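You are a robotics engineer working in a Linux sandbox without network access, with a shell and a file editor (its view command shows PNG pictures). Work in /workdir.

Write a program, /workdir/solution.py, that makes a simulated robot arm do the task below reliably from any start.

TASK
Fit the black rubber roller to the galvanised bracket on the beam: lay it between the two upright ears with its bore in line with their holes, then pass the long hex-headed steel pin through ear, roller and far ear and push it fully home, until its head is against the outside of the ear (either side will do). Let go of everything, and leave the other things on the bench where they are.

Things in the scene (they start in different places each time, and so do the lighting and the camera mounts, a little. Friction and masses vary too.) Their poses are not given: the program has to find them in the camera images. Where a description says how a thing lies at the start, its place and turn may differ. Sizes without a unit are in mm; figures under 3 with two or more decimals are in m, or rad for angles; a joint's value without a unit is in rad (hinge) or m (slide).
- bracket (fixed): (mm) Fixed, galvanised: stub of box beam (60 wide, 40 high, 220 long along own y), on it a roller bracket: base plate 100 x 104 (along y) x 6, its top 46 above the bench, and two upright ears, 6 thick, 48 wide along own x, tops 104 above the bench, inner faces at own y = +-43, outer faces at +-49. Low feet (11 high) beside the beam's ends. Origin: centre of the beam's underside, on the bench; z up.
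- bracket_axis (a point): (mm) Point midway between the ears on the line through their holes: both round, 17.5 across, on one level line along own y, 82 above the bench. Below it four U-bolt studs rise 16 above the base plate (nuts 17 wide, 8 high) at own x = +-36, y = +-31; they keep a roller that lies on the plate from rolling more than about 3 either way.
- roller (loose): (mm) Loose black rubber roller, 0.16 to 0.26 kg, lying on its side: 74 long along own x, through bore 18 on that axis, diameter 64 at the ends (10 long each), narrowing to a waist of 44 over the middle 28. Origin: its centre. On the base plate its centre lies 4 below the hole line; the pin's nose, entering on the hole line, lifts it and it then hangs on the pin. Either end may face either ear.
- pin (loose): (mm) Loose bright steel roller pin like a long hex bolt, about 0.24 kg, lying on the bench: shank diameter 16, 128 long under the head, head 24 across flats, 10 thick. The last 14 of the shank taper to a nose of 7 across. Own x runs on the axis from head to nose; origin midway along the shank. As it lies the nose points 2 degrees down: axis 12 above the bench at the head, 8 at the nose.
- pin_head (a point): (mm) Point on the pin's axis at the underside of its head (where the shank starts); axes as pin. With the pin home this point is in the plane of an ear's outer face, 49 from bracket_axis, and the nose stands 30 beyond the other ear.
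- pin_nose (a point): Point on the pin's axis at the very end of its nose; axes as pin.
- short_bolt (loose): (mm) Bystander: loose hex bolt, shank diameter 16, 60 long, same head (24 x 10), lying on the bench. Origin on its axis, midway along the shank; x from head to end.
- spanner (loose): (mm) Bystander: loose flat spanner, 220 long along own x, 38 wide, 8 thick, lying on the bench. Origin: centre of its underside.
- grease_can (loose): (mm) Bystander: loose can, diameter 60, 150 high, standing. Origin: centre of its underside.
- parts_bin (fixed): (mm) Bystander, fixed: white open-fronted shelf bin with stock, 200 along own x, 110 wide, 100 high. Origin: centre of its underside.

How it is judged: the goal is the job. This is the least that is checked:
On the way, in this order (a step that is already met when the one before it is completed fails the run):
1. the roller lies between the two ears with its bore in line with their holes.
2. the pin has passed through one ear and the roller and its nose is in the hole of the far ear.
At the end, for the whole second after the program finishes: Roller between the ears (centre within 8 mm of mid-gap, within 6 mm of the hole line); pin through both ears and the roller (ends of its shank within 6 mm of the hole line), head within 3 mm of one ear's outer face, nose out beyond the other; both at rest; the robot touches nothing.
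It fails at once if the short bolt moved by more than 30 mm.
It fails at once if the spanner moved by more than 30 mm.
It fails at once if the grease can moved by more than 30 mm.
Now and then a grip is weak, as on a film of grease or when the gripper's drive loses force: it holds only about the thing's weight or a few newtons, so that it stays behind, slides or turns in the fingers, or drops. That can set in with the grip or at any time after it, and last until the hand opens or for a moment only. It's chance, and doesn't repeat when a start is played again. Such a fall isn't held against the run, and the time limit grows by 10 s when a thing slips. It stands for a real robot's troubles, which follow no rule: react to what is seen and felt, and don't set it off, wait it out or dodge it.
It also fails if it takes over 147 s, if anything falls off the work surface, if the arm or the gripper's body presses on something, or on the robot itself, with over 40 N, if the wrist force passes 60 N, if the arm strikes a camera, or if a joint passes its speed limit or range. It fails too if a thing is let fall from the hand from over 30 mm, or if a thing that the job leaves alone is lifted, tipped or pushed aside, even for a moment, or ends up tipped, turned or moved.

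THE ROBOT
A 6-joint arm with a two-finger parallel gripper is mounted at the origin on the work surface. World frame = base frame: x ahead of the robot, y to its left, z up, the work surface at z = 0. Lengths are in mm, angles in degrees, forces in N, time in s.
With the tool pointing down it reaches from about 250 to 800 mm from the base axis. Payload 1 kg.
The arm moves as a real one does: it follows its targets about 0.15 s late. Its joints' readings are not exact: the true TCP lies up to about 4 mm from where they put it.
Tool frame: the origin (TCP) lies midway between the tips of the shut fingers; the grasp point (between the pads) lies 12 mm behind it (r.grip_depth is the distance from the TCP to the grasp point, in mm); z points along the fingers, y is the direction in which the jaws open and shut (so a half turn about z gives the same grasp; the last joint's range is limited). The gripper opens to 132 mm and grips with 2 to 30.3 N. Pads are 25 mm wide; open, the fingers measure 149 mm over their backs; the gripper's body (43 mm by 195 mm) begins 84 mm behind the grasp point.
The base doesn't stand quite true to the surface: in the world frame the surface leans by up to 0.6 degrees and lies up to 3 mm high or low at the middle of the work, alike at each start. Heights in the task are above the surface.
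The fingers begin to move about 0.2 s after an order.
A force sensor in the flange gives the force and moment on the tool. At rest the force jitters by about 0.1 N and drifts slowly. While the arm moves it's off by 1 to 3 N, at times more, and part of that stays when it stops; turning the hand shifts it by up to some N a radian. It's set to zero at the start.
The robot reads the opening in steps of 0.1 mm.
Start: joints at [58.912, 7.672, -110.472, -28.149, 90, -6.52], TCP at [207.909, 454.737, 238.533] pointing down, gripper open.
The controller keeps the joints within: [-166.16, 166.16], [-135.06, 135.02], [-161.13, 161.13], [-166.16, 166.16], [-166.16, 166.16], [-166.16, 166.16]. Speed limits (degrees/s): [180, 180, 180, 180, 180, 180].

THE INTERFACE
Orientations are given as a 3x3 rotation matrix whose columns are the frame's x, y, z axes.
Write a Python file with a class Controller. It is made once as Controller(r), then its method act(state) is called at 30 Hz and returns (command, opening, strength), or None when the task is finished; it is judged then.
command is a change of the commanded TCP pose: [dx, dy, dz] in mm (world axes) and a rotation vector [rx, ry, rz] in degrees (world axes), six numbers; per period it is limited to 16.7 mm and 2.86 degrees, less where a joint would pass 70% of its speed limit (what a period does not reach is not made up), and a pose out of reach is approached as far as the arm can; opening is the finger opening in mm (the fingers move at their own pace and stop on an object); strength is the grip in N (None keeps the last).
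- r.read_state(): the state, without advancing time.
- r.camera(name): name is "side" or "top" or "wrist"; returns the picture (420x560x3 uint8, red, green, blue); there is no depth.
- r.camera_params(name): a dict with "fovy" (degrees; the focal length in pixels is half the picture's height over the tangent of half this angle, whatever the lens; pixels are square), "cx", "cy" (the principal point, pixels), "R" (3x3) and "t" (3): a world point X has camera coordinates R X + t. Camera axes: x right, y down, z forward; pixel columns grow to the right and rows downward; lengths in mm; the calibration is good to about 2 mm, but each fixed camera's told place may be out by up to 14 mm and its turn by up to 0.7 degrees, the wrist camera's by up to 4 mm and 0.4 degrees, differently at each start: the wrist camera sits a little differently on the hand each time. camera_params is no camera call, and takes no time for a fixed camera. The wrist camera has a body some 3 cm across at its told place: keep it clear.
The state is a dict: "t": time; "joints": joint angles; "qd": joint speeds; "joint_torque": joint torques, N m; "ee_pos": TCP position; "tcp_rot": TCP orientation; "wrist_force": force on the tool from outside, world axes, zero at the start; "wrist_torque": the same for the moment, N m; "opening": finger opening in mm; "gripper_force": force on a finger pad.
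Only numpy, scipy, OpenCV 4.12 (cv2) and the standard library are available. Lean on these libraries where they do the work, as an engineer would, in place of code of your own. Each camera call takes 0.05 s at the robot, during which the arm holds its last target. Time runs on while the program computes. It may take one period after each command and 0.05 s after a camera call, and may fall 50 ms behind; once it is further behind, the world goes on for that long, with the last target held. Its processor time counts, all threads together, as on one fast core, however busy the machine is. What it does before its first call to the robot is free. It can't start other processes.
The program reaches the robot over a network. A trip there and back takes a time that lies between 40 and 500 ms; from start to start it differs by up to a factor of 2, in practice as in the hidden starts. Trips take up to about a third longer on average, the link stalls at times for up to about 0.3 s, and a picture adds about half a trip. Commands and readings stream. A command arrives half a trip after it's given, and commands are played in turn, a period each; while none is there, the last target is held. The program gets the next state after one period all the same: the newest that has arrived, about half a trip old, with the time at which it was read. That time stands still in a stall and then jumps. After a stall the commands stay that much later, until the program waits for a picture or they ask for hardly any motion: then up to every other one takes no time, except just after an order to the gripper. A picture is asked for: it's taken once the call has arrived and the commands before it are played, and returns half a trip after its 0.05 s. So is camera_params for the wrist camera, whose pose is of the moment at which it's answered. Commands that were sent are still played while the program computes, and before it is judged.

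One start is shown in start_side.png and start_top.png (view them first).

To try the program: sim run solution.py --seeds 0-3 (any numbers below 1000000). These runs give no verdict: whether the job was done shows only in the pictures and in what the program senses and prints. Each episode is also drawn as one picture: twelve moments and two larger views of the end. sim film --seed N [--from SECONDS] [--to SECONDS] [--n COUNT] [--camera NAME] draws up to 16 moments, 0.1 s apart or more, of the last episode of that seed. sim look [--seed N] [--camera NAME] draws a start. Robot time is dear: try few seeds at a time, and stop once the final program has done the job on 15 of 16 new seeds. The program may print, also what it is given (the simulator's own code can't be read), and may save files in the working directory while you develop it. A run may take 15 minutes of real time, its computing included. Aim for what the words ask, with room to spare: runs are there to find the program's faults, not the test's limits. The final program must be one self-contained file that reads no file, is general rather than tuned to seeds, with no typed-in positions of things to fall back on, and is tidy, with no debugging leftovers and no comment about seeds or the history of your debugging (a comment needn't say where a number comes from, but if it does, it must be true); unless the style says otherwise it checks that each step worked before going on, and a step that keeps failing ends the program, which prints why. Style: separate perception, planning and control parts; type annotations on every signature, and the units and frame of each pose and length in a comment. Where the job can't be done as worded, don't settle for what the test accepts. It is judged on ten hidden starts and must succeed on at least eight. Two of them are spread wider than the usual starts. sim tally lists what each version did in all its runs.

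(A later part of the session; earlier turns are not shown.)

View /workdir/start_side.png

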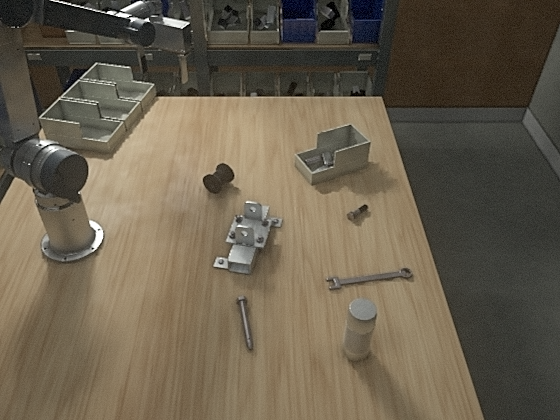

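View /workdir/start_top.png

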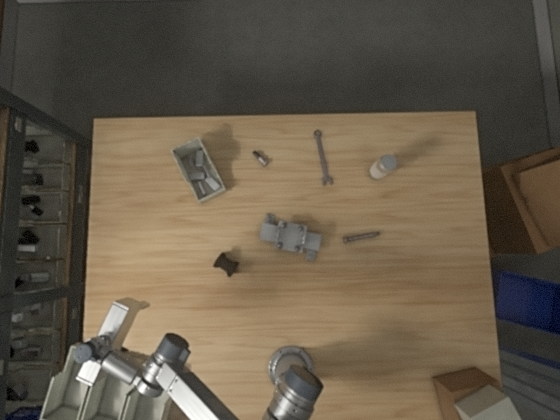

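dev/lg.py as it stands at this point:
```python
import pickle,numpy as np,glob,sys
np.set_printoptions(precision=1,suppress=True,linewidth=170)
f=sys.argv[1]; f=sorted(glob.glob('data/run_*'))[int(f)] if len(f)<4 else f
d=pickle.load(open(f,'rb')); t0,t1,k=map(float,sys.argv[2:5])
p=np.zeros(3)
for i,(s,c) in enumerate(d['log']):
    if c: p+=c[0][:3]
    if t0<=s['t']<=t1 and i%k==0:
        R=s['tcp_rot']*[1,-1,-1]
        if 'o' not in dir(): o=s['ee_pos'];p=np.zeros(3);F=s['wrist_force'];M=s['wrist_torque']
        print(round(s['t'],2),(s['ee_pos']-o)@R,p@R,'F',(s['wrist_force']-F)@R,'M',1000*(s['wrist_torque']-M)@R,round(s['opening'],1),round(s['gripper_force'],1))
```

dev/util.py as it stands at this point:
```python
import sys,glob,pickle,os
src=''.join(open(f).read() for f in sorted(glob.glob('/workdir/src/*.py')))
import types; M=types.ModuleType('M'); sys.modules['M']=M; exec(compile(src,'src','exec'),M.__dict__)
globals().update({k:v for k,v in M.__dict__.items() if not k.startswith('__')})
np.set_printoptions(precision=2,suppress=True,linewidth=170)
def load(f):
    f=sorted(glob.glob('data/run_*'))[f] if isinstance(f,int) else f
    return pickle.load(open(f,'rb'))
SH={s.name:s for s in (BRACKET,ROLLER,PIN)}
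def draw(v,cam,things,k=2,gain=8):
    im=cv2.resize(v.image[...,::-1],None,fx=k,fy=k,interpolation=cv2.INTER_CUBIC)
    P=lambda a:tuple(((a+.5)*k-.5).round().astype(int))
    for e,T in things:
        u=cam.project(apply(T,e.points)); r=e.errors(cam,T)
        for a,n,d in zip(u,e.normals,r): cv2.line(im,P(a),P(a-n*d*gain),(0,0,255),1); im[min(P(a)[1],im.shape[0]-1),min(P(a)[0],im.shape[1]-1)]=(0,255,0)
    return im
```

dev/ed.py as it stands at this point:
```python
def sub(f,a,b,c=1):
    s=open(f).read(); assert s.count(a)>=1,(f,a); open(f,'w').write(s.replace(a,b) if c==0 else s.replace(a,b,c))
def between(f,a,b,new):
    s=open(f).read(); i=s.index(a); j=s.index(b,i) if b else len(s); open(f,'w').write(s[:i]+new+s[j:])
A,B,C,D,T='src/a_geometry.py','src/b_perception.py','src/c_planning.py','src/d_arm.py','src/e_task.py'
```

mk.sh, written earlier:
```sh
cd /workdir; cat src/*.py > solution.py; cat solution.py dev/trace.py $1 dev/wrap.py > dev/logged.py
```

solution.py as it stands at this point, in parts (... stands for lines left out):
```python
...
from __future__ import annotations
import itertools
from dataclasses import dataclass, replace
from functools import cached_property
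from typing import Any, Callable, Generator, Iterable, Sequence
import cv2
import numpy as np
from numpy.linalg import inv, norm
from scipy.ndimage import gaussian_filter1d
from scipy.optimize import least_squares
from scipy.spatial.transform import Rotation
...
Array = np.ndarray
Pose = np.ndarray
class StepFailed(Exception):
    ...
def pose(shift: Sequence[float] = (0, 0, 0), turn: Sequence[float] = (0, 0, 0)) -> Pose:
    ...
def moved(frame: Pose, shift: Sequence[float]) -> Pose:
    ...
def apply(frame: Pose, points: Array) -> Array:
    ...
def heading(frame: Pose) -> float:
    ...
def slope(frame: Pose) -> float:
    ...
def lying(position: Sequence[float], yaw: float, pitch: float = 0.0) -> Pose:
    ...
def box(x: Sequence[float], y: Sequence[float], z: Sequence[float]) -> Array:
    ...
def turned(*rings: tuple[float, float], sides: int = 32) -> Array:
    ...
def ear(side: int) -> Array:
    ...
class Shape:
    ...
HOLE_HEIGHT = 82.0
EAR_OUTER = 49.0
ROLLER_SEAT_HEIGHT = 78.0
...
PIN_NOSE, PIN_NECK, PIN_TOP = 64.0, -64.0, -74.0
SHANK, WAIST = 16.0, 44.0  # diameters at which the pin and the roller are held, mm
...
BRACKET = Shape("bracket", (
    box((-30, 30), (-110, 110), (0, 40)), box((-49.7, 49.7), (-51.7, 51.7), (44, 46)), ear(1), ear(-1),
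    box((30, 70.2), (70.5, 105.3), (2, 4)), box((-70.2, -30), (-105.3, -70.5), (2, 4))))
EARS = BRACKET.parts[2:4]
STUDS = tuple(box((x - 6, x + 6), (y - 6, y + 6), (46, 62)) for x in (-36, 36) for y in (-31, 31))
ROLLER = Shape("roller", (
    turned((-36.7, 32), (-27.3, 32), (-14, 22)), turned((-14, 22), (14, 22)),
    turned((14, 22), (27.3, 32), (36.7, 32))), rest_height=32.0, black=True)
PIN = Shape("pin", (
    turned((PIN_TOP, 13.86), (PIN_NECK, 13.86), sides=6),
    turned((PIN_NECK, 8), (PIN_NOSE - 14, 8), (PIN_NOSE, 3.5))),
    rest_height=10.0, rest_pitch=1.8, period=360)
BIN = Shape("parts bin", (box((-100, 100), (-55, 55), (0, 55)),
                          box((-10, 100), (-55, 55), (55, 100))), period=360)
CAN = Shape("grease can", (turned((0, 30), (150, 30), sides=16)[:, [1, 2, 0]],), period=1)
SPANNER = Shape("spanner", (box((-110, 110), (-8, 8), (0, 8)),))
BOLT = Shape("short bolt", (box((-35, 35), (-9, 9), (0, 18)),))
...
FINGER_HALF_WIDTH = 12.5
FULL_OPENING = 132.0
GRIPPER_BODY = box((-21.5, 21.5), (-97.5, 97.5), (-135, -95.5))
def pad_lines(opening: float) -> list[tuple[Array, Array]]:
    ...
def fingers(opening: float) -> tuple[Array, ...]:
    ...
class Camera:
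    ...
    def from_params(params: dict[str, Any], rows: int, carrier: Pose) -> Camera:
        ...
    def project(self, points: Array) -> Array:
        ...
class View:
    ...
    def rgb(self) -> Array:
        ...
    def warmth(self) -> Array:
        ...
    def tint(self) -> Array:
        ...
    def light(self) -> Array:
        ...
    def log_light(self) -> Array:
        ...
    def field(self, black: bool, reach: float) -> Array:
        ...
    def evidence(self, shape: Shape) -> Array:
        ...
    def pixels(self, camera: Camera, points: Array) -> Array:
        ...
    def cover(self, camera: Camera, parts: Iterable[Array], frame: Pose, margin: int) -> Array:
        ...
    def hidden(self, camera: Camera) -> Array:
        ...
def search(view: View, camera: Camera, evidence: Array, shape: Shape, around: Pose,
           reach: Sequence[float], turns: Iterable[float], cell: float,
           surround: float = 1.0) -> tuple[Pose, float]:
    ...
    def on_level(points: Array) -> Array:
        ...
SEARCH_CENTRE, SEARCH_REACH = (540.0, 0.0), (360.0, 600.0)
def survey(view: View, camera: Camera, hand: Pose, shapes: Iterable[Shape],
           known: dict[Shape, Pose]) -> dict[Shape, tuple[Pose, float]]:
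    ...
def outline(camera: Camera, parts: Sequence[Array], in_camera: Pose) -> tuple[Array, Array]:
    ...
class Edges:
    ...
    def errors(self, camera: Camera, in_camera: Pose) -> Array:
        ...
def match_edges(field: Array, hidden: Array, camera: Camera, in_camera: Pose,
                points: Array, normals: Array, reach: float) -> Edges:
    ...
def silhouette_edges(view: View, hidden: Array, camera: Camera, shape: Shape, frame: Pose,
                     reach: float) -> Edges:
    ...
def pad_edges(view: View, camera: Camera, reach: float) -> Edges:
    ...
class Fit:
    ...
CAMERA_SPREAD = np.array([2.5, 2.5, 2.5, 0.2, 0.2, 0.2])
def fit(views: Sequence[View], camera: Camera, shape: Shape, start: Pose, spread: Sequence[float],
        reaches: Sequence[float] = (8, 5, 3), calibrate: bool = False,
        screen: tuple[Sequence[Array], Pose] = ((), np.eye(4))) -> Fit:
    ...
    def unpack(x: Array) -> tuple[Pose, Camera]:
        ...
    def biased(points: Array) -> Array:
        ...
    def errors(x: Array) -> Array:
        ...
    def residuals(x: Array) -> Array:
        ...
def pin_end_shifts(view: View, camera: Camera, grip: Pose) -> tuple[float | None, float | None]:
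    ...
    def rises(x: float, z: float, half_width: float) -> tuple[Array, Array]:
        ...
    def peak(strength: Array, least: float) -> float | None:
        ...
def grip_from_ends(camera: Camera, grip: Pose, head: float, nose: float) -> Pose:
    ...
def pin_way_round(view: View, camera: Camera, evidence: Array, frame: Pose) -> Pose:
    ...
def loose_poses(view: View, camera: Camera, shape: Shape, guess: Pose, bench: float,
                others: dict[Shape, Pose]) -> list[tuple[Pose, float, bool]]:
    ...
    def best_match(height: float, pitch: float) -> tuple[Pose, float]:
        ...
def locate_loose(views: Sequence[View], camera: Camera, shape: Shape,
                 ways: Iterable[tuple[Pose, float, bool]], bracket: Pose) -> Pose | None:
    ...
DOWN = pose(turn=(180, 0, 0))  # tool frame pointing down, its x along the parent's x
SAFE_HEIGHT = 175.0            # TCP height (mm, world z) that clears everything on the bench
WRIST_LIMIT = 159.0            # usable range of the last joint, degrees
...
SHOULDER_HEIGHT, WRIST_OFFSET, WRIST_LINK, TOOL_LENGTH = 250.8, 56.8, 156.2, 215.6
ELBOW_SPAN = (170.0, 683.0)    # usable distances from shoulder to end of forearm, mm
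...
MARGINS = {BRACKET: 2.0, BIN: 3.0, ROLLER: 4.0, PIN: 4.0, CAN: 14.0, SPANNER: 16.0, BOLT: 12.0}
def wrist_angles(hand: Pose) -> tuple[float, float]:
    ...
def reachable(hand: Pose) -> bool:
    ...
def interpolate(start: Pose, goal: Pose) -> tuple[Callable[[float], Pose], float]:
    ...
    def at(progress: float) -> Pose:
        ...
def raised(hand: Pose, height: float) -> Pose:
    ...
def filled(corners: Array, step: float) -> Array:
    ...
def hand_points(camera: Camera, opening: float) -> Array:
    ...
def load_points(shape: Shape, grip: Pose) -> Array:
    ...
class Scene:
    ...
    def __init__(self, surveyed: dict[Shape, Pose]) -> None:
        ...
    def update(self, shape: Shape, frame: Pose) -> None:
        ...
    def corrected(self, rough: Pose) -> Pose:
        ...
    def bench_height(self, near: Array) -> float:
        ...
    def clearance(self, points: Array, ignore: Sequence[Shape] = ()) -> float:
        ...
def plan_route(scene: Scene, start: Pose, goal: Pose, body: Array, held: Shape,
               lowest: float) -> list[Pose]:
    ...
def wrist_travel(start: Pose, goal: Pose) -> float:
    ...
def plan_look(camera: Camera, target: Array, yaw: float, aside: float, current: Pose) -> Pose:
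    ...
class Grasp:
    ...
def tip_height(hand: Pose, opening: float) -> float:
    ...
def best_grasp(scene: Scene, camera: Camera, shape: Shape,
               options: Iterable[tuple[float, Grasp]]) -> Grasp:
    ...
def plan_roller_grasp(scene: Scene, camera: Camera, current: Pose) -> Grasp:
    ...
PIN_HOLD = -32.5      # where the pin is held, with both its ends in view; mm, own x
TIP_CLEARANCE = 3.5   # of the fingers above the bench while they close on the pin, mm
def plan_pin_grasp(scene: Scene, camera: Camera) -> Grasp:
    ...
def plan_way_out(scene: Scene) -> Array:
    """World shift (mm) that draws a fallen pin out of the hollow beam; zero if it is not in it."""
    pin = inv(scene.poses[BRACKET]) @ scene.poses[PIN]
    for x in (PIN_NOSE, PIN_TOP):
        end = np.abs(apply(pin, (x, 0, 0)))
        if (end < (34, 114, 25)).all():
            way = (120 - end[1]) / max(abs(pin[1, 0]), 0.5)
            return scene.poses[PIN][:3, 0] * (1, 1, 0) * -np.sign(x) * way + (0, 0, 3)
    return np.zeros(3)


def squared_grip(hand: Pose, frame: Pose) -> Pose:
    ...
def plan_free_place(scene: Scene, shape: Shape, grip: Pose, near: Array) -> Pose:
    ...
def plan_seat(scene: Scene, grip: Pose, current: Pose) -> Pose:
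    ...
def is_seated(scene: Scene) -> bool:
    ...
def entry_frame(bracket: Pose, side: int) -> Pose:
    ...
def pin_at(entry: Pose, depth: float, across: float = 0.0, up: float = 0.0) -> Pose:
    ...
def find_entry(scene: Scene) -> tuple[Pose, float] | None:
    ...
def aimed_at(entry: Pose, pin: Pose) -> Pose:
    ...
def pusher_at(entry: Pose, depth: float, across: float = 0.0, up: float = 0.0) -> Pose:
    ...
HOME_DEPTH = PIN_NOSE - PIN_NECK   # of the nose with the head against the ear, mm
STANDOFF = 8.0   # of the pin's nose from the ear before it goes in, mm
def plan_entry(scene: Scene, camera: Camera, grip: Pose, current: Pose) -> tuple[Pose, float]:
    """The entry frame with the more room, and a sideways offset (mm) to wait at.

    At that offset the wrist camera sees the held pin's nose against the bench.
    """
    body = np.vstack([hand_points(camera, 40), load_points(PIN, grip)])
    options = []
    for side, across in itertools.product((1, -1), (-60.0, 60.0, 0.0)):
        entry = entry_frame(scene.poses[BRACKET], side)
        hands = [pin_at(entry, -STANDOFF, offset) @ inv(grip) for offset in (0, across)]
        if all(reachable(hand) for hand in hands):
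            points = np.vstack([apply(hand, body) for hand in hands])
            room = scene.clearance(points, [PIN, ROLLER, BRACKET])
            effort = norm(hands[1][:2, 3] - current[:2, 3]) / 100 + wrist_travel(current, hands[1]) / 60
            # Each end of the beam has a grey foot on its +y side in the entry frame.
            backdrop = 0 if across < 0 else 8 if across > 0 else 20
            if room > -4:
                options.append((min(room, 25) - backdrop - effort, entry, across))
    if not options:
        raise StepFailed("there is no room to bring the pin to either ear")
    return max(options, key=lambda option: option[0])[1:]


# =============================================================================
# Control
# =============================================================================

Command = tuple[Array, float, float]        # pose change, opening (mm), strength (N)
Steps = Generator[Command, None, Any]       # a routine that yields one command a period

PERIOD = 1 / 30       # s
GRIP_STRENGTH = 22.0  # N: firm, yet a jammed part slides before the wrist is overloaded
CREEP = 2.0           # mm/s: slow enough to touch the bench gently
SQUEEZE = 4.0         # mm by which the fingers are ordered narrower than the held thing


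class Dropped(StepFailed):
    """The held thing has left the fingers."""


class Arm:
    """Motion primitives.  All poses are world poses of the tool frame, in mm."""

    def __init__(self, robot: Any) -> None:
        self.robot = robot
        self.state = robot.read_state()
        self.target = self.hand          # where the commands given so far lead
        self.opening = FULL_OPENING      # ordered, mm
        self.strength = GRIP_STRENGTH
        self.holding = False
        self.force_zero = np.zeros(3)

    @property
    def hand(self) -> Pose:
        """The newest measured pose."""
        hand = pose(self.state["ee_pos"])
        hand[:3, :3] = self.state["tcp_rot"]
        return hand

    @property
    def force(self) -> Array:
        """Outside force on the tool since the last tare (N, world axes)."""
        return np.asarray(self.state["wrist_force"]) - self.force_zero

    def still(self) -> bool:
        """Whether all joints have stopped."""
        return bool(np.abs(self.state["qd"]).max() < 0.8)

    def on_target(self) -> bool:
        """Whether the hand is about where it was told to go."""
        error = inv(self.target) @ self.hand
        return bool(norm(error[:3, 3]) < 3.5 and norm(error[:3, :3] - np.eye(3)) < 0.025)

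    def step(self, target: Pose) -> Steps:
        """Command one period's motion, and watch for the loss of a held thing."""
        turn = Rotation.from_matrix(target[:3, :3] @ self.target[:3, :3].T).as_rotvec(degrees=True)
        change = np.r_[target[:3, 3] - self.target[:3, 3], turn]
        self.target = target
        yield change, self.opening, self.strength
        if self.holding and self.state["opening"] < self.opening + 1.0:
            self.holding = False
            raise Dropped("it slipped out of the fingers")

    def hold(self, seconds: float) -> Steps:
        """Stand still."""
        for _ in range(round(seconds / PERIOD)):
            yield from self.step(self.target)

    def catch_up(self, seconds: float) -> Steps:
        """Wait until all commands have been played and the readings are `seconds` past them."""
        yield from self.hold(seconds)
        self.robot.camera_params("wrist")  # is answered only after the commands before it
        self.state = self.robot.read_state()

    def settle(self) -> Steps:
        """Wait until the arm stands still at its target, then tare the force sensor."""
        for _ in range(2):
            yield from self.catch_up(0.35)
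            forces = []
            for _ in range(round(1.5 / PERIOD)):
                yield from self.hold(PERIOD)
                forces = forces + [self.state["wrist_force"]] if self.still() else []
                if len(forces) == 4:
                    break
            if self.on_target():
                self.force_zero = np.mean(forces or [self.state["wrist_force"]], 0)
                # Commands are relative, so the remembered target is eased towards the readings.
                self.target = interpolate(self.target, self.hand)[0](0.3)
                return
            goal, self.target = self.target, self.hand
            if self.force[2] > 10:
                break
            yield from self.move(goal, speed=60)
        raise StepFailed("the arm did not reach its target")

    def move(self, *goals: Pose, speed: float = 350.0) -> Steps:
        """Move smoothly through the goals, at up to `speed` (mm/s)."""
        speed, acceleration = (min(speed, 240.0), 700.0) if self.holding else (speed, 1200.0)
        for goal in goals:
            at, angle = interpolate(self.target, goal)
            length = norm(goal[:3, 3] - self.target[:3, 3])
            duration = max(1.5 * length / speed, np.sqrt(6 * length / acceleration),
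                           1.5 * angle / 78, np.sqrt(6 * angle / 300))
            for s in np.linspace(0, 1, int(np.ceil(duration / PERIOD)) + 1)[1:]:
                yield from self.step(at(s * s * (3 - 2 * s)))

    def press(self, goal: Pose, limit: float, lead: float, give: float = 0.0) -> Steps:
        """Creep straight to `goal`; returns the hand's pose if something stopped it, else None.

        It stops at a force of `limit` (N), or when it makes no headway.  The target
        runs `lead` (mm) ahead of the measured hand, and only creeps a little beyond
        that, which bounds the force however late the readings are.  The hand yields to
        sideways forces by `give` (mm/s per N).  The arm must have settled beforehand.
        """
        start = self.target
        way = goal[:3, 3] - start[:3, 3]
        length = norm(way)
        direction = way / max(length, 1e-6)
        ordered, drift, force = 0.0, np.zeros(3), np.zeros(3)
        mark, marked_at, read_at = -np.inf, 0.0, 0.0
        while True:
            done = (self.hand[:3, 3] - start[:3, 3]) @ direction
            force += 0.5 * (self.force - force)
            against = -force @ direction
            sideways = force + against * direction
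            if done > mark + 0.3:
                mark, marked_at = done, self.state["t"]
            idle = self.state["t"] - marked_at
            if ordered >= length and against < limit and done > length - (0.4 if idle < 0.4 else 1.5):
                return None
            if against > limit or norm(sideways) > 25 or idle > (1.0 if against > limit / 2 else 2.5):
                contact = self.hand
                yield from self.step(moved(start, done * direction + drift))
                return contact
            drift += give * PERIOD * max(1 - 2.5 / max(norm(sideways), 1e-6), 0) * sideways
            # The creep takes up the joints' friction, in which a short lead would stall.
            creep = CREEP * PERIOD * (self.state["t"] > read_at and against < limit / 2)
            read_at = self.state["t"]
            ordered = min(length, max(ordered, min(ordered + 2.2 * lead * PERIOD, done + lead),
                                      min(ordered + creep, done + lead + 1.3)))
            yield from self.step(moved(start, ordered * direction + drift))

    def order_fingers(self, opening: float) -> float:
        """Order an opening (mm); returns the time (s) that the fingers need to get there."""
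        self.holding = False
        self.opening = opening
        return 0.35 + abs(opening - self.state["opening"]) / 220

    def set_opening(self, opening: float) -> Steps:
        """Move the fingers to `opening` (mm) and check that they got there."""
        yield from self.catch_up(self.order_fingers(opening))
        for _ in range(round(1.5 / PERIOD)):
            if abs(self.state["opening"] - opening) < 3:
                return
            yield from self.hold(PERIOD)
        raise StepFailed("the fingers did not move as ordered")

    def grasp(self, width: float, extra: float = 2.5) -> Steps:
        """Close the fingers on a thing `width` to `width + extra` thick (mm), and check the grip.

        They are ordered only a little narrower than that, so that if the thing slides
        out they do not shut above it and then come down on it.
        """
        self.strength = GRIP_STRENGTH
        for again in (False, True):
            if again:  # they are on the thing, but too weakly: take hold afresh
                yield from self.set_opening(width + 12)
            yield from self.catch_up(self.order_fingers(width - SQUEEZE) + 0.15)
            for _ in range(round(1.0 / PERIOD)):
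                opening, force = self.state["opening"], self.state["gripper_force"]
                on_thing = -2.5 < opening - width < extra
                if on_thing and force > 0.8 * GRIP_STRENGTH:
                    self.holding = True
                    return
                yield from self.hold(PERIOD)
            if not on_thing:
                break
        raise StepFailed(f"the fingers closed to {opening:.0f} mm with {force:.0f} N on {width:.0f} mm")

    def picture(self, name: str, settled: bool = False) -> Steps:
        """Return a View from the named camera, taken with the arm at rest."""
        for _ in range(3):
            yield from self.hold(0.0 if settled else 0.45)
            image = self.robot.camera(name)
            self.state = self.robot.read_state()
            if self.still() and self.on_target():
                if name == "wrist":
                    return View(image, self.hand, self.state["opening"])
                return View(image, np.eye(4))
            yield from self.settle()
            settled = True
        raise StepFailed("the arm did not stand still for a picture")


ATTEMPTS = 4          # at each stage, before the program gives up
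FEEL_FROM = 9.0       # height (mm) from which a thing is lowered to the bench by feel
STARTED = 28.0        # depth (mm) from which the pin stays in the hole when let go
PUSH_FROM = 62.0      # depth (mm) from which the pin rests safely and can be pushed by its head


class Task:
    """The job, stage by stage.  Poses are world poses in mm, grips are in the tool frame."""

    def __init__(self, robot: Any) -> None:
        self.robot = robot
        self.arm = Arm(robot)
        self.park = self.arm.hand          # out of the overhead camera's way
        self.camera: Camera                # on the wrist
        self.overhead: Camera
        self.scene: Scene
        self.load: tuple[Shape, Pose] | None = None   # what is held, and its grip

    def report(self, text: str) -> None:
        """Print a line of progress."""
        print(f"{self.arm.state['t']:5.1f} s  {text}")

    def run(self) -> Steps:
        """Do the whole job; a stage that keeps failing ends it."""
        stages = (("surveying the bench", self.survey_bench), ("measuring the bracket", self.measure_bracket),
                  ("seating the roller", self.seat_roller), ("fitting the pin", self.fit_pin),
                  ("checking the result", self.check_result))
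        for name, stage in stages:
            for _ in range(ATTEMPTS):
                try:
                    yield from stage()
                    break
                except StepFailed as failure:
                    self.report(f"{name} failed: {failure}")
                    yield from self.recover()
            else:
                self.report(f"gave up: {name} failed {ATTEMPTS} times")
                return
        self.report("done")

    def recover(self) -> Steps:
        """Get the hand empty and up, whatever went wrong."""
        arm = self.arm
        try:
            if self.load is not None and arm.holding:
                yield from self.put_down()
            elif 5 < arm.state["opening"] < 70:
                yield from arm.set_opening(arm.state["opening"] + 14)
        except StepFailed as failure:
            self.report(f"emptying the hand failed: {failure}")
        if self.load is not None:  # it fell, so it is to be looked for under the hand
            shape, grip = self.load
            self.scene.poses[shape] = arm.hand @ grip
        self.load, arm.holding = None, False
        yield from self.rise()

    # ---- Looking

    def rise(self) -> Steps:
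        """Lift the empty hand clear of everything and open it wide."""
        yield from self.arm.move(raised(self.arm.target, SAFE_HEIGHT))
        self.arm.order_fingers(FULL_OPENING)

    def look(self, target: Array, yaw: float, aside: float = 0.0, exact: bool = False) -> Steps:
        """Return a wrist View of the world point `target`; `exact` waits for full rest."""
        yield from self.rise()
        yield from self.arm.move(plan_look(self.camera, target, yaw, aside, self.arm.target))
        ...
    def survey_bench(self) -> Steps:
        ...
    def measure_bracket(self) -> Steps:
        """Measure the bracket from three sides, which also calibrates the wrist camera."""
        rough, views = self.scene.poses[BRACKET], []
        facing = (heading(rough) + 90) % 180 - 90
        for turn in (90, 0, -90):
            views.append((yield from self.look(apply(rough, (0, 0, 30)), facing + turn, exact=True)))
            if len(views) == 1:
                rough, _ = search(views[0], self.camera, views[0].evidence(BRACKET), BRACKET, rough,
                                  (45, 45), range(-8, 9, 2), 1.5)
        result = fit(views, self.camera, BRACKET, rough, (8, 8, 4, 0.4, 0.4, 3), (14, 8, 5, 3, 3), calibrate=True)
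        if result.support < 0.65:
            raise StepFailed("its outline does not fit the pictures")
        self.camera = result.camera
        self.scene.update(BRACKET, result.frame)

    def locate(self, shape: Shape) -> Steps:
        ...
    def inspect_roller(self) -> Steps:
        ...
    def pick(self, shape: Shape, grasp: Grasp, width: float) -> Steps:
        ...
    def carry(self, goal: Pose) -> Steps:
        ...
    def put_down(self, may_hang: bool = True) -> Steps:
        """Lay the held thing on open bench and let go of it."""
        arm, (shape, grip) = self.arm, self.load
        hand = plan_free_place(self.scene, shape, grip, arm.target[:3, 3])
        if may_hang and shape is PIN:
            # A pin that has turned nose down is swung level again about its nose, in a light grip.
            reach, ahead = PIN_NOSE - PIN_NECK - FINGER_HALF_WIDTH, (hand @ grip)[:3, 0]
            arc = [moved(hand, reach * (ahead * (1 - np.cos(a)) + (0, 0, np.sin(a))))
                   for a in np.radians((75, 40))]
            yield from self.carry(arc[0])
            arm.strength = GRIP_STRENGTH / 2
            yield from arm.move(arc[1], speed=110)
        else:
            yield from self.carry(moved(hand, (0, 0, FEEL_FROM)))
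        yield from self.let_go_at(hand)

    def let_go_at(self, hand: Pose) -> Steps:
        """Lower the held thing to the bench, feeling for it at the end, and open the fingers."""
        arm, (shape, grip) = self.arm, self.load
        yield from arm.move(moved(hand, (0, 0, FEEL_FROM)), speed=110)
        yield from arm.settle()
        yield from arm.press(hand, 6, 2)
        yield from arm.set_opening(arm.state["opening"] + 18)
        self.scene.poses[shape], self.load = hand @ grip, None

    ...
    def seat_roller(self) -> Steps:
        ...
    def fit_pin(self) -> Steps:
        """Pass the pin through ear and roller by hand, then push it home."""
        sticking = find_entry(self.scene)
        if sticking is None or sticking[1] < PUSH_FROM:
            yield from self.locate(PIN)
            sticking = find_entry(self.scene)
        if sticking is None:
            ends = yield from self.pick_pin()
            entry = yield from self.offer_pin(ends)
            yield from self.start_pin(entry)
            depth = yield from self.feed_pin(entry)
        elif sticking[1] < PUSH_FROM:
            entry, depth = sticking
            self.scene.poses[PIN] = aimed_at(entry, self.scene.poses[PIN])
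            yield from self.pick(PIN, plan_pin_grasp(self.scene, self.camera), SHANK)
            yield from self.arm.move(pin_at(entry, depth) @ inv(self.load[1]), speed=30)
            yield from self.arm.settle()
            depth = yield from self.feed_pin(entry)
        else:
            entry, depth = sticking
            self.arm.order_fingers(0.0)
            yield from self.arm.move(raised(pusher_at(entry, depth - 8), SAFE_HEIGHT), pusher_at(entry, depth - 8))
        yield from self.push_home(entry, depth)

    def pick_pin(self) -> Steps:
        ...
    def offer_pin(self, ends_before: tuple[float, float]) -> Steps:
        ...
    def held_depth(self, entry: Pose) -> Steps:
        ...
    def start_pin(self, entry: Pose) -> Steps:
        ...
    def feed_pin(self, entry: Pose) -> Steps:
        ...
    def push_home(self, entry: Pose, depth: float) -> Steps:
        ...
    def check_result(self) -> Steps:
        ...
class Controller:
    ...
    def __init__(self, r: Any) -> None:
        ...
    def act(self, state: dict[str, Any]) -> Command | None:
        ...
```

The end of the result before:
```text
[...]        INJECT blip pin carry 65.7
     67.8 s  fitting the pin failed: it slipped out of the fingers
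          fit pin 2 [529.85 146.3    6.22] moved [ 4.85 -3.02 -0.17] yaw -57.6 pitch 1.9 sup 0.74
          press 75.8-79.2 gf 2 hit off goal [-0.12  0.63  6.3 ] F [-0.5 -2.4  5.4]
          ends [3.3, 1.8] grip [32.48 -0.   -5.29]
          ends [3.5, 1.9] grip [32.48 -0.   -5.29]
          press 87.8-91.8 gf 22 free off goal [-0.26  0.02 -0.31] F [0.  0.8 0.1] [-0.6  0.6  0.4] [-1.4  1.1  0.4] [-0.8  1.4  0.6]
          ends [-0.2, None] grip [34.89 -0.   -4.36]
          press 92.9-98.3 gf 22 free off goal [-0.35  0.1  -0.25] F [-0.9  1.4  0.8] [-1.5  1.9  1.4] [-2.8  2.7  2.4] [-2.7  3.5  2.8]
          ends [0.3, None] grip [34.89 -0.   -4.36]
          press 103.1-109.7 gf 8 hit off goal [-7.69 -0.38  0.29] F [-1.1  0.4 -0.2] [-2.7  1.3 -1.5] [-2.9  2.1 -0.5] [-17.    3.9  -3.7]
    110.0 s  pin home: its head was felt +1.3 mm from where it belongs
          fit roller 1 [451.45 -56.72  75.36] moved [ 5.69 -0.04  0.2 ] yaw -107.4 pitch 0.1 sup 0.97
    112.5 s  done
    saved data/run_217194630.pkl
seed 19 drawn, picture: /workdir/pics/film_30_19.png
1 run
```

```bash
cd /workdir; python3 dev/lg.py data/run_217074712.pkl 64 73 6; python3 - <<'E'
import sys;sys.path.insert(0,'dev')
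from util import *
d=load('data/run_217194630.pkl')
ims=[]
for n,im,s in d['shots']:
    if 41<s['t']<66 and s['opening']<20: ims.append(cv2.resize(im[...,::-1],None,fx=2.5,fy=2.5,interpolation=cv2.INTER_CUBIC)[:,500:1000]); print(s['t'],s['opening'],s['gripper_force'])
cv2.imwrite('/tmp/m.png',np.hstack(ims))
E
```

View /tmp/m.png

```text
64.18 [0. 0. 0.] [0. 0. 0.] F [0. 0. 0.] M [0. 0. 0.] 42.1 3.4
64.29 [-0. -0. -0.] [-0.1  0.   6.4] F [1.5 0.6 1.8] M [ 171.9 -329.6  -48.2] 42.1 4.2
64.57 [-0. -0. -0.] [-0.1  0.   1.2] F [5.  2.3 5. ] M [  538.3 -1007.1  -149.2] 42.1 5.9
64.78 [0.1 0.  0.5] [-0.1  0.  -0.6] F [-6.9 -2.7 -6.7] M [-735.  1341.1  182.8] 42.0 0.0
64.97 [-0.6 -0.4  8. ] [-0.1  0.  -0.6] F [-6.8 -3.  -7.1] M [-733.6 1325.9  175.6] 42.0 0.0
65.63 [-0.6  0.1  3.9] [-0.1  0.  -0.6] F [-7.2 -2.7 -6.9] M [-730.4 1325.2  184.2] 42.0 0.0
65.81 [-0.5  0.1  3.5] [-0.1  0.  -0.6] F [-7.1 -2.8 -6.6] M [-727.3 1328.   192.1] 42.0 0.0
65.97 [-0.5  0.1  3.4] [-0.1  0.  -0.6] F [-7.1 -2.7 -6.9] M [-733.  1328.6  182.8] 42.0 0.0
66.23 [-0.2  0.3  3.1] [-0.4 -0.1 -0.6] F [-7.1 -2.5 -6.6] M [-731.3 1335.1  182.7] 41.1 0.0
66.92 [-1.5  0.7  3.9] [-9.4 -4.1  1.4] F [-8.6  1.1 -0.5] M [   1.4 1635.9  667.3] 20.4 21.7
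67.07 [-1.5  0.8  3.9] [-13.4  -5.9   3.7] F [-8.6  1.1 -0.6] M [  -2.  1634.1  673.3] 20.4 21.7
67.3 [-1.6  0.7  3.8] [-13.4  -5.9  18.3] F [-5.4  3.4  0.8] M [ 422.6 1012.8  660.5] 20.4 21.7
67.53 [-8.1 -1.2  3.5] [-13.3  -5.8  33. ] F [-8.7  2.8 -6.7] M [ 413.2 1574.6  657.8] 20.4 21.7
67.72 [-11.8  -2.7   3.3] [-13.2  -5.8  34.5] F [-9.6  2.1 -9.3] M [ 187.3 1867.1  622.3] 20.3 21.3
67.92 [-10.4  -2.1   8.8] [-12.9  -5.6  34.6] F [ -7.7   2.2 -10.8] M [ 306.7 1637.3  657.6] 20.3 21.5
68.8 [-11.7  -2.5  29.8] [-13.1  -5.7  34.5] F [-10.2   1.7  -9.9] M [ 214.1 2045.4  605.1] 19.7 21.1
69.02 [-11.7  -2.5  29.8] [-13.1  -5.7  34.5] F [-10.1   1.8  -9.8] M [ 212.1 2048.5  608.4] 19.7 21.1
69.61 [-11.7  -2.5  29.8] [-13.1  -5.7  34.5] F [-10.1   1.7  -9.7] M [ 213.4 2048.8  611.1] 19.7 21.1
69.88 [-11.7  -2.5  29.8] [-14.1  -8.   41.2] F [-10.2   1.9  -9.6] M [ 212.2 2042.7  613.4] 19.7 21.1
70.07 [-11.7  -2.5  29.8] [-14.5  -8.8  43.5] F [-10.2   1.9  -9.8] M [ 210.2 2044.5  612.4] 19.7 21.1
70.23 [-11.7  -2.5  29.8] [-14.5  -8.8  43.5] F [-10.2   1.8  -9.7] M [ 218.1 2046.4  607.9] 19.7 21.1
71.02 [-14.2  -6.7  42.3] [-14.9  -9.3  43.3] F [ -7.   -2.5 -10.3] M [-739.9 1351.   191.2] 15.5 22.0
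71.19 [-14.9  -8.8  45.6] [-15.   -9.3  42.9] F [-6.9 -2.3 -9.6] M [-746.8 1337.5  184.6] 15.5 22.0
71.32 [-14.8  -9.3  46.1] [-13.9  -6.9  36.4] F [ -6.9  -2.4 -10.1] M [-742.  1335.6  190.4] 15.5 22.0
71.61 [-15.   -9.7  46.7] [-13.9  -6.9  44.5] F [-6.8 -2.7 -9.9] M [-731.6 1343.3  188. ] 15.5 22.0
71.82 [-15.   -9.7  46.8] [-14.1  -7.1  71.2] F [-6.6 -2.6 -9.8] M [-731.4 1334.9  179.6] 15.5 22.0
72.03 [-15.3  -9.1  46.8] [-14.5  -7.1 106.8] F [ -6.8  -2.5 -10. ] M [-739.1 1337.7  185.1] 15.5 22.0
72.2 [-15.3  -8.4  46.1] [-14.8  -7.  141.7] F [-6.9 -2.9 -9.5] M [-735.1 1341.7  181.4] 15.5 22.0
72.41 [-12.1  -6.7  55.2] [-13.1  -6.1 166.1] F [-5.5 -3.1 -9.9] M [-743.2 1359.2  181.4] 15.5 22.0
72.61 [-11.8  -6.5  88.4] [-13.2  -5.8 171.6] F [-6.9 -3.8 -8.3] M [-734.1 1349.8  183.2] 15.5 22.0
72.79 [-12.4  -6.8 122.3] [-13.2  -2.  171.6] F [ -6.7  -3.5 -11.1] M [-752.5 1340.5  182.6] 15.5 22.0
72.95 [-12.8  -6.9 148.6] [-12.7   6.1 171.5] F [-6.4 -1.9 -8.8] M [-736.2 1341.   182.6] 15.5 22.0
44.725 15.456 21.999460458755493
64.5417 15.456 21.966063380241394
```

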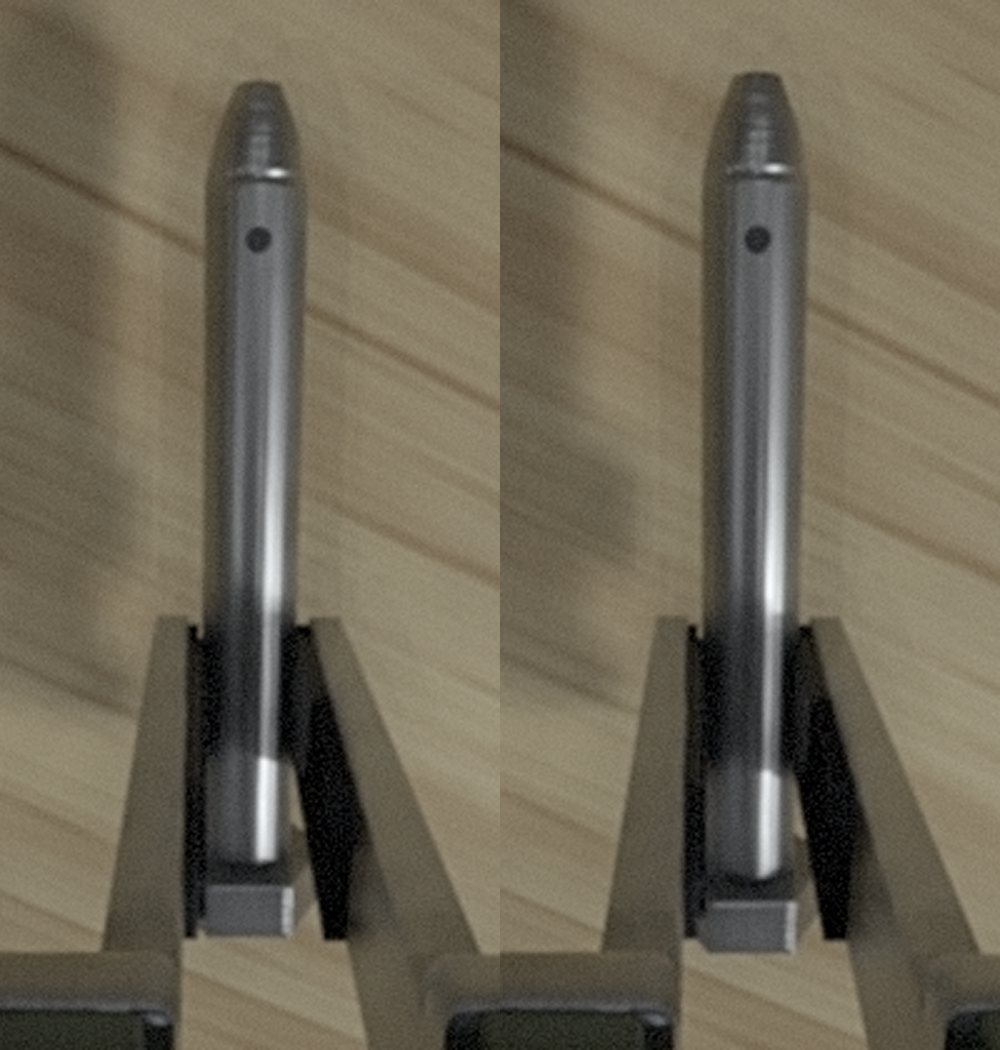

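```bash
cd /workdir; python3 - <<'E'
import sys;sys.path.insert(0,'dev')
from ed import *
sub(C,"way = (120 - end[1])","way = (130 - end[1])")
E
cat > /tmp/lie.py <<'E'

_l0=Task.locate; _n={}
def _loc(s,shape):
    if shape is PIN and 'l' not in _n:
        _n['l']=1; p=s.scene.poses[PIN]; s.scene.poses[PIN]=moved(p,(0,-np.sign(p[1,3])*250,0)); print('   LIE about pin place')
    return (yield from _l0(s,shape))
Task.locate=_loc
_s0=Task.start_pin
def _sp(s,entry):
    if 's' not in _n:
        _n['s']=1; g=s.load[1]; pv=pose((inv(g)[0,3],0,0)); s.load=PIN,g@pv@pose(turn=(0,-4.5,0))@inv(pv); print('   LIE about droop')
    return (yield from _s0(s,entry))
Task.start_pin=_sp
E
sh dev/mk.sh /tmp/lie.py; cp dev/logged.py dev/fault_20.py; sim run dev/fault_20.py --seeds 20; sh dev/mk.sh
```

```text
seed 20: ran (83.08 s, 1.1 s of it while the program computed)
  peaks (forces smoothed over 0.04 s; joint_speed as a share of its limit): {'wrist_N': 24.71, 'joint_speed': 0.46}
  printed:
          fit bracket 3 [474.4    6.16  -3.14] moved [-0.52  2.18 -3.14] yaw 1.4 pitch 0.3 sup 0.99
          fit roller 2 [539.79 198.7   26.18] moved [ 2.88 -0.97 -2.68] yaw 166.6 pitch -0.1 sup 0.99
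          fit roller 1 [474.76   6.51 141.93] moved [-0.1  -0.14 -0.77] yaw 91.5 pitch 0.4 sup 1.00
          press 23.6-25.2 gf 22 hit off goal [-0.14  0.21  3.42] F [-1.9 -5.2  9.4]
          fit roller 1 [473.86   6.54  73.56] moved [ 0.21  0.9  -1.3 ] yaw 91.5 pitch -0.2 sup 1.00
     28.1 s  roller seated
       LIE about pin place
          fit pin 2 [ 464.37 -333.32    8.87] moved [ 2.42 -0.16  2.86] yaw 61.7 pitch 1.9 sup 0.82
          press 44.5-47.1 gf 2 hit off goal [-0.06  0.13  8.14] F [0.9 3.8 4.6]
          ends [-0.4, -1.9] grip [32.93 -0.   -6.86]
          ends [0.2, -1.8] grip [32.93 -0.   -6.86]
       LIE about droop
          press 55.4-56.9 gf 22 hit off goal [-27.32   0.25  -0.14] F [ 0.  -0.2  0. ] [-2.6  0.8  0.1] [-11.3   1.8   0.2] [-14.3   2.    0.5]
          ends [-2.5, None] grip [31.78 -0.   -8.34]
     58.1 s  the pin's nose met the ear; aiming again
          press 59.4-62.8 gf 22 free off goal [-0.3   0.07  0.  ] F [-0.5 -0.  -0.3] [-0.6  0.3  1. ] [-0.9  0.5  1.3] [-1.2  0.2  1.4]
          ends [-2.1, None] grip [31.78 -0.   -8.34]
          press 63.8-68.3 gf 22 free off goal [-0.32 -0.    0.06] F [-1.4  0.   1.6] [-1.4  0.1  1.6] [-3.   0.5  3.5] [-2.7  0.3  3.4]
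          ends [-2.5, None] grip [31.78 -0.   -8.34]
          press 72.5-78.9 gf 8 hit off goal [-9.55  0.28  0.35] F [-1.5  0.1 -0. ] [-3.2 -1.  -0.8] [-2.7 -1.4  0.4] [-17.3  -2.8  -3.5]
     79.1 s  pin home: its head was felt -0.5 mm from where it belongs
          fit roller 1 [474.44  11.55  74.43] moved [ 5.2   0.2  -0.41] yaw 91.6 pitch 0.1 sup 0.97
     81.5 s  done
    saved data/run_217300717.pkl
seed 20 drawn, picture: /workdir/pics/film_31_20.png
1 run
```

```bash
cd /workdir; sh dev/mk.sh; python3 -m pyflakes solution.py 2>&1 | head; awk 'length>112{print FILENAME":"FNR": "length}' solution.py; python3 - <<'E'
import ast,re
s=open('solution.py').read(); t=ast.parse(s)
for n in ast.walk(t):
    if isinstance(n,ast.FunctionDef):
        if n.returns is None or any(a.annotation is None and a.arg!='self' for a in n.args.args): print('untyped',n.name)
        used={x.id for x in ast.walk(n) if isinstance(x,ast.Name)}
        for a in n.args.args:
            if a.arg not in used and a.arg!='self': print('unused arg',n.name,a.arg)
names=[n.name for n in ast.walk(t) if isinstance(n,(ast.FunctionDef,ast.ClassDef))]+[x.id for n in t.body if isinstance(n,ast.Assign) for y in n.targets for x in ast.walk(y) if isinstance(x,ast.Name)]+[a.asname or a.name for n in t.body if isinstance(n,(ast.Import,ast.ImportFrom)) for a in n.names]
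print([n for n in names if len(re.findall(r'\b'+n+r'\b',s))<2])
E
grep -n -i "seed\|debug\|open(" solution.py; sed -n '/def pick(/,/def carry/p' solution.py
```

```text
solution.py:1217: 114
solution.py:1369: 115
['Controller', 'act', 'annotations']
    def pick(self, shape: Shape, grasp: Grasp, width: float) -> Steps:
        """Go down to a grasp and close on `width` (mm)."""
        arm = self.arm
        arm.order_fingers(grasp.opening)
        tips = tip_height(grasp.hand, grasp.opening) - self.scene.bench_height(grasp.hand[:3, 3])
        feel = grasp.by_touch or not 9 < tips < 20  # close to the bench, or the thing lies on something
        yield from arm.move(raised(grasp.hand, SAFE_HEIGHT), moved(grasp.hand, (0, 0, 4 * feel)))
        yield from arm.settle()
        if feel:  # fingers that close while they touch anything jam against it
            contact = yield from arm.press(moved(grasp.hand, (0, 0, -10 if grasp.by_touch else -3)), 3, 1.2)
            stand = grasp.hand if contact is None else moved(contact, (0, 0, TIP_CLEARANCE))
            yield from arm.move(moved(stand, (0, 0, 7)))  # a shorter lift may not free the joints
            yield from arm.hold(0.15)
            yield from arm.move(stand)
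            yield from arm.settle()
            if grasp.by_touch:
                error = np.clip(stand[2, 3] - grasp.hand[2, 3], -6, 6)
                self.scene.poses[shape] = moved(self.scene.poses[shape], (0, 0, error))
        # A pin that is caught in the beam cannot turn square to the jaws until it is drawn out.
        way_out = plan_way_out(self.scene) if shape is PIN else np.zeros(3)
        yield from arm.grasp(width, 10 if way_out.any() else 2.5)
        self.load = shape, squared_grip(arm.hand, self.scene.poses[shape])
        yield from arm.move(moved(arm.target, way_out), speed=80)

    def carry(self, goal: Pose) -> Steps:
```

```bash
cd /workdir; python3 - <<'E'
import sys;sys.path.insert(0,'dev')
from ed import *
sub(T,'''                    yield from self.recover()
''','''                    if not (yield from self.recover()):
                        self.report("gave up: the thing in the hand cannot be put down")
                        return
''')
between(T,"    def recover(","    # ---- Looking",'''    def recover(self) -> Steps:
        """Get the hand empty and up, whatever went wrong; returns whether that worked."""
        arm = self.arm
        for _ in range(2):
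            if self.load is not None:  # held, or fallen and to be looked for under the hand
                shape, grip = self.load
                self.scene.poses[shape] = arm.hand @ grip
            try:
                if arm.holding:
                    yield from self.put_down()
                elif 5 < arm.state["opening"] < 70:
                    yield from arm.set_opening(arm.state["opening"] + 14)
                break
            except StepFailed as failure:
                self.report(f"emptying the hand failed: {failure}")
        if arm.holding:
            return False
        self.load = None
        yield from self.rise()
        return True

''')
sub(T,'''        arm, (shape, grip) = self.arm, self.load
        hand = plan_free_place''','''        arm, (shape, grip) = self.arm, self.load
        sticking = find_entry(self.scene) if shape is PIN else None
        if sticking is not None:
            entry, depth = sticking
            yield from arm.move(moved(arm.target, -(depth + 2 * STANDOFF) * entry[:3, 0]), speed=60)
        hand = plan_free_place''')
sub(T,'''        result = fit(views, self.camera, BRACKET, rough, (8, 8, 4, 0.4, 0.4, 3), (14, 8, 5, 3, 3), calibrate=True)''','''        result = fit(views, self.camera, BRACKET, rough, (8, 8, 4, 0.4, 0.4, 3), (14, 8, 5, 3, 3),
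                     calibrate=True)''')
sub(T,'''            yield from self.arm.move(raised(pusher_at(entry, depth - 8), SAFE_HEIGHT), pusher_at(entry, depth - 8))''','''            behind = pusher_at(entry, depth - 8)
            yield from self.arm.move(raised(behind, SAFE_HEIGHT), behind)''')
E
sh dev/mk.sh; awk 'length>112{print FILENAME":"FNR": "length}' solution.py; md5sum solution.py; sim run solution.py --seeds 1000-1003
```

```text
0ccb913731a9d9c7b1e0e11b43e1fd32  solution.py
seed 1000: ran (72.98 s, 0.56 s of it while the program computed)
  peaks (forces smoothed over 0.04 s; joint_speed as a share of its limit): {'wrist_N': 22.13, 'joint_speed': 0.42}
  printed:
     28.8 s  roller seated
     69.2 s  pin home: its head was felt -0.4 mm from where it belongs
     71.5 s  done
seed 1001: ran (84.02 s, 0.53 s of it while the program computed)
  peaks (forces smoothed over 0.04 s; joint_speed as a share of its limit): {'wrist_N': 34.59, 'joint_speed': 0.59}
  printed:
     30.6 s  roller seated
     57.0 s  the pin's nose met the ear; aiming again
     80.1 s  pin home: its head was felt +1.0 mm from where it belongs
     82.5 s  done
seed 1002: ran (95.81 s, 0.53 s of it while the program computed)
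  peaks (forces smoothed over 0.04 s; joint_speed as a share of its limit): {'wrist_N': 28.3, 'joint_speed': 0.48}
  printed:
     26.1 s  seating the roller failed: the fingers closed to 44 mm with 8 N on 44 mm
     46.6 s  roller seated
     91.7 s  pin home: its head was felt -0.2 mm from where it belongs
     94.3 s  done
seed 1003: ran (75.87 s, 0.53 s of it while the program computed)
  peaks (forces smoothed over 0.04 s; joint_speed as a share of its limit): {'wrist_N': 28.64, 'joint_speed': 0.43}
  printed:
     29.5 s  roller seated
     71.9 s  pin home: its head was felt +1.4 mm from where it belongs
     74.3 s  done
seed 1000 drawn, picture: /workdir/pics/film_35_1000.png
seed 1001 drawn, picture: /workdir/pics/film_35_1001.png
seed 1002 drawn, picture: /workdir/pics/film_35_1002.png
seed 1003 drawn, picture: /workdir/pics/film_35_1003.png
4 run
```

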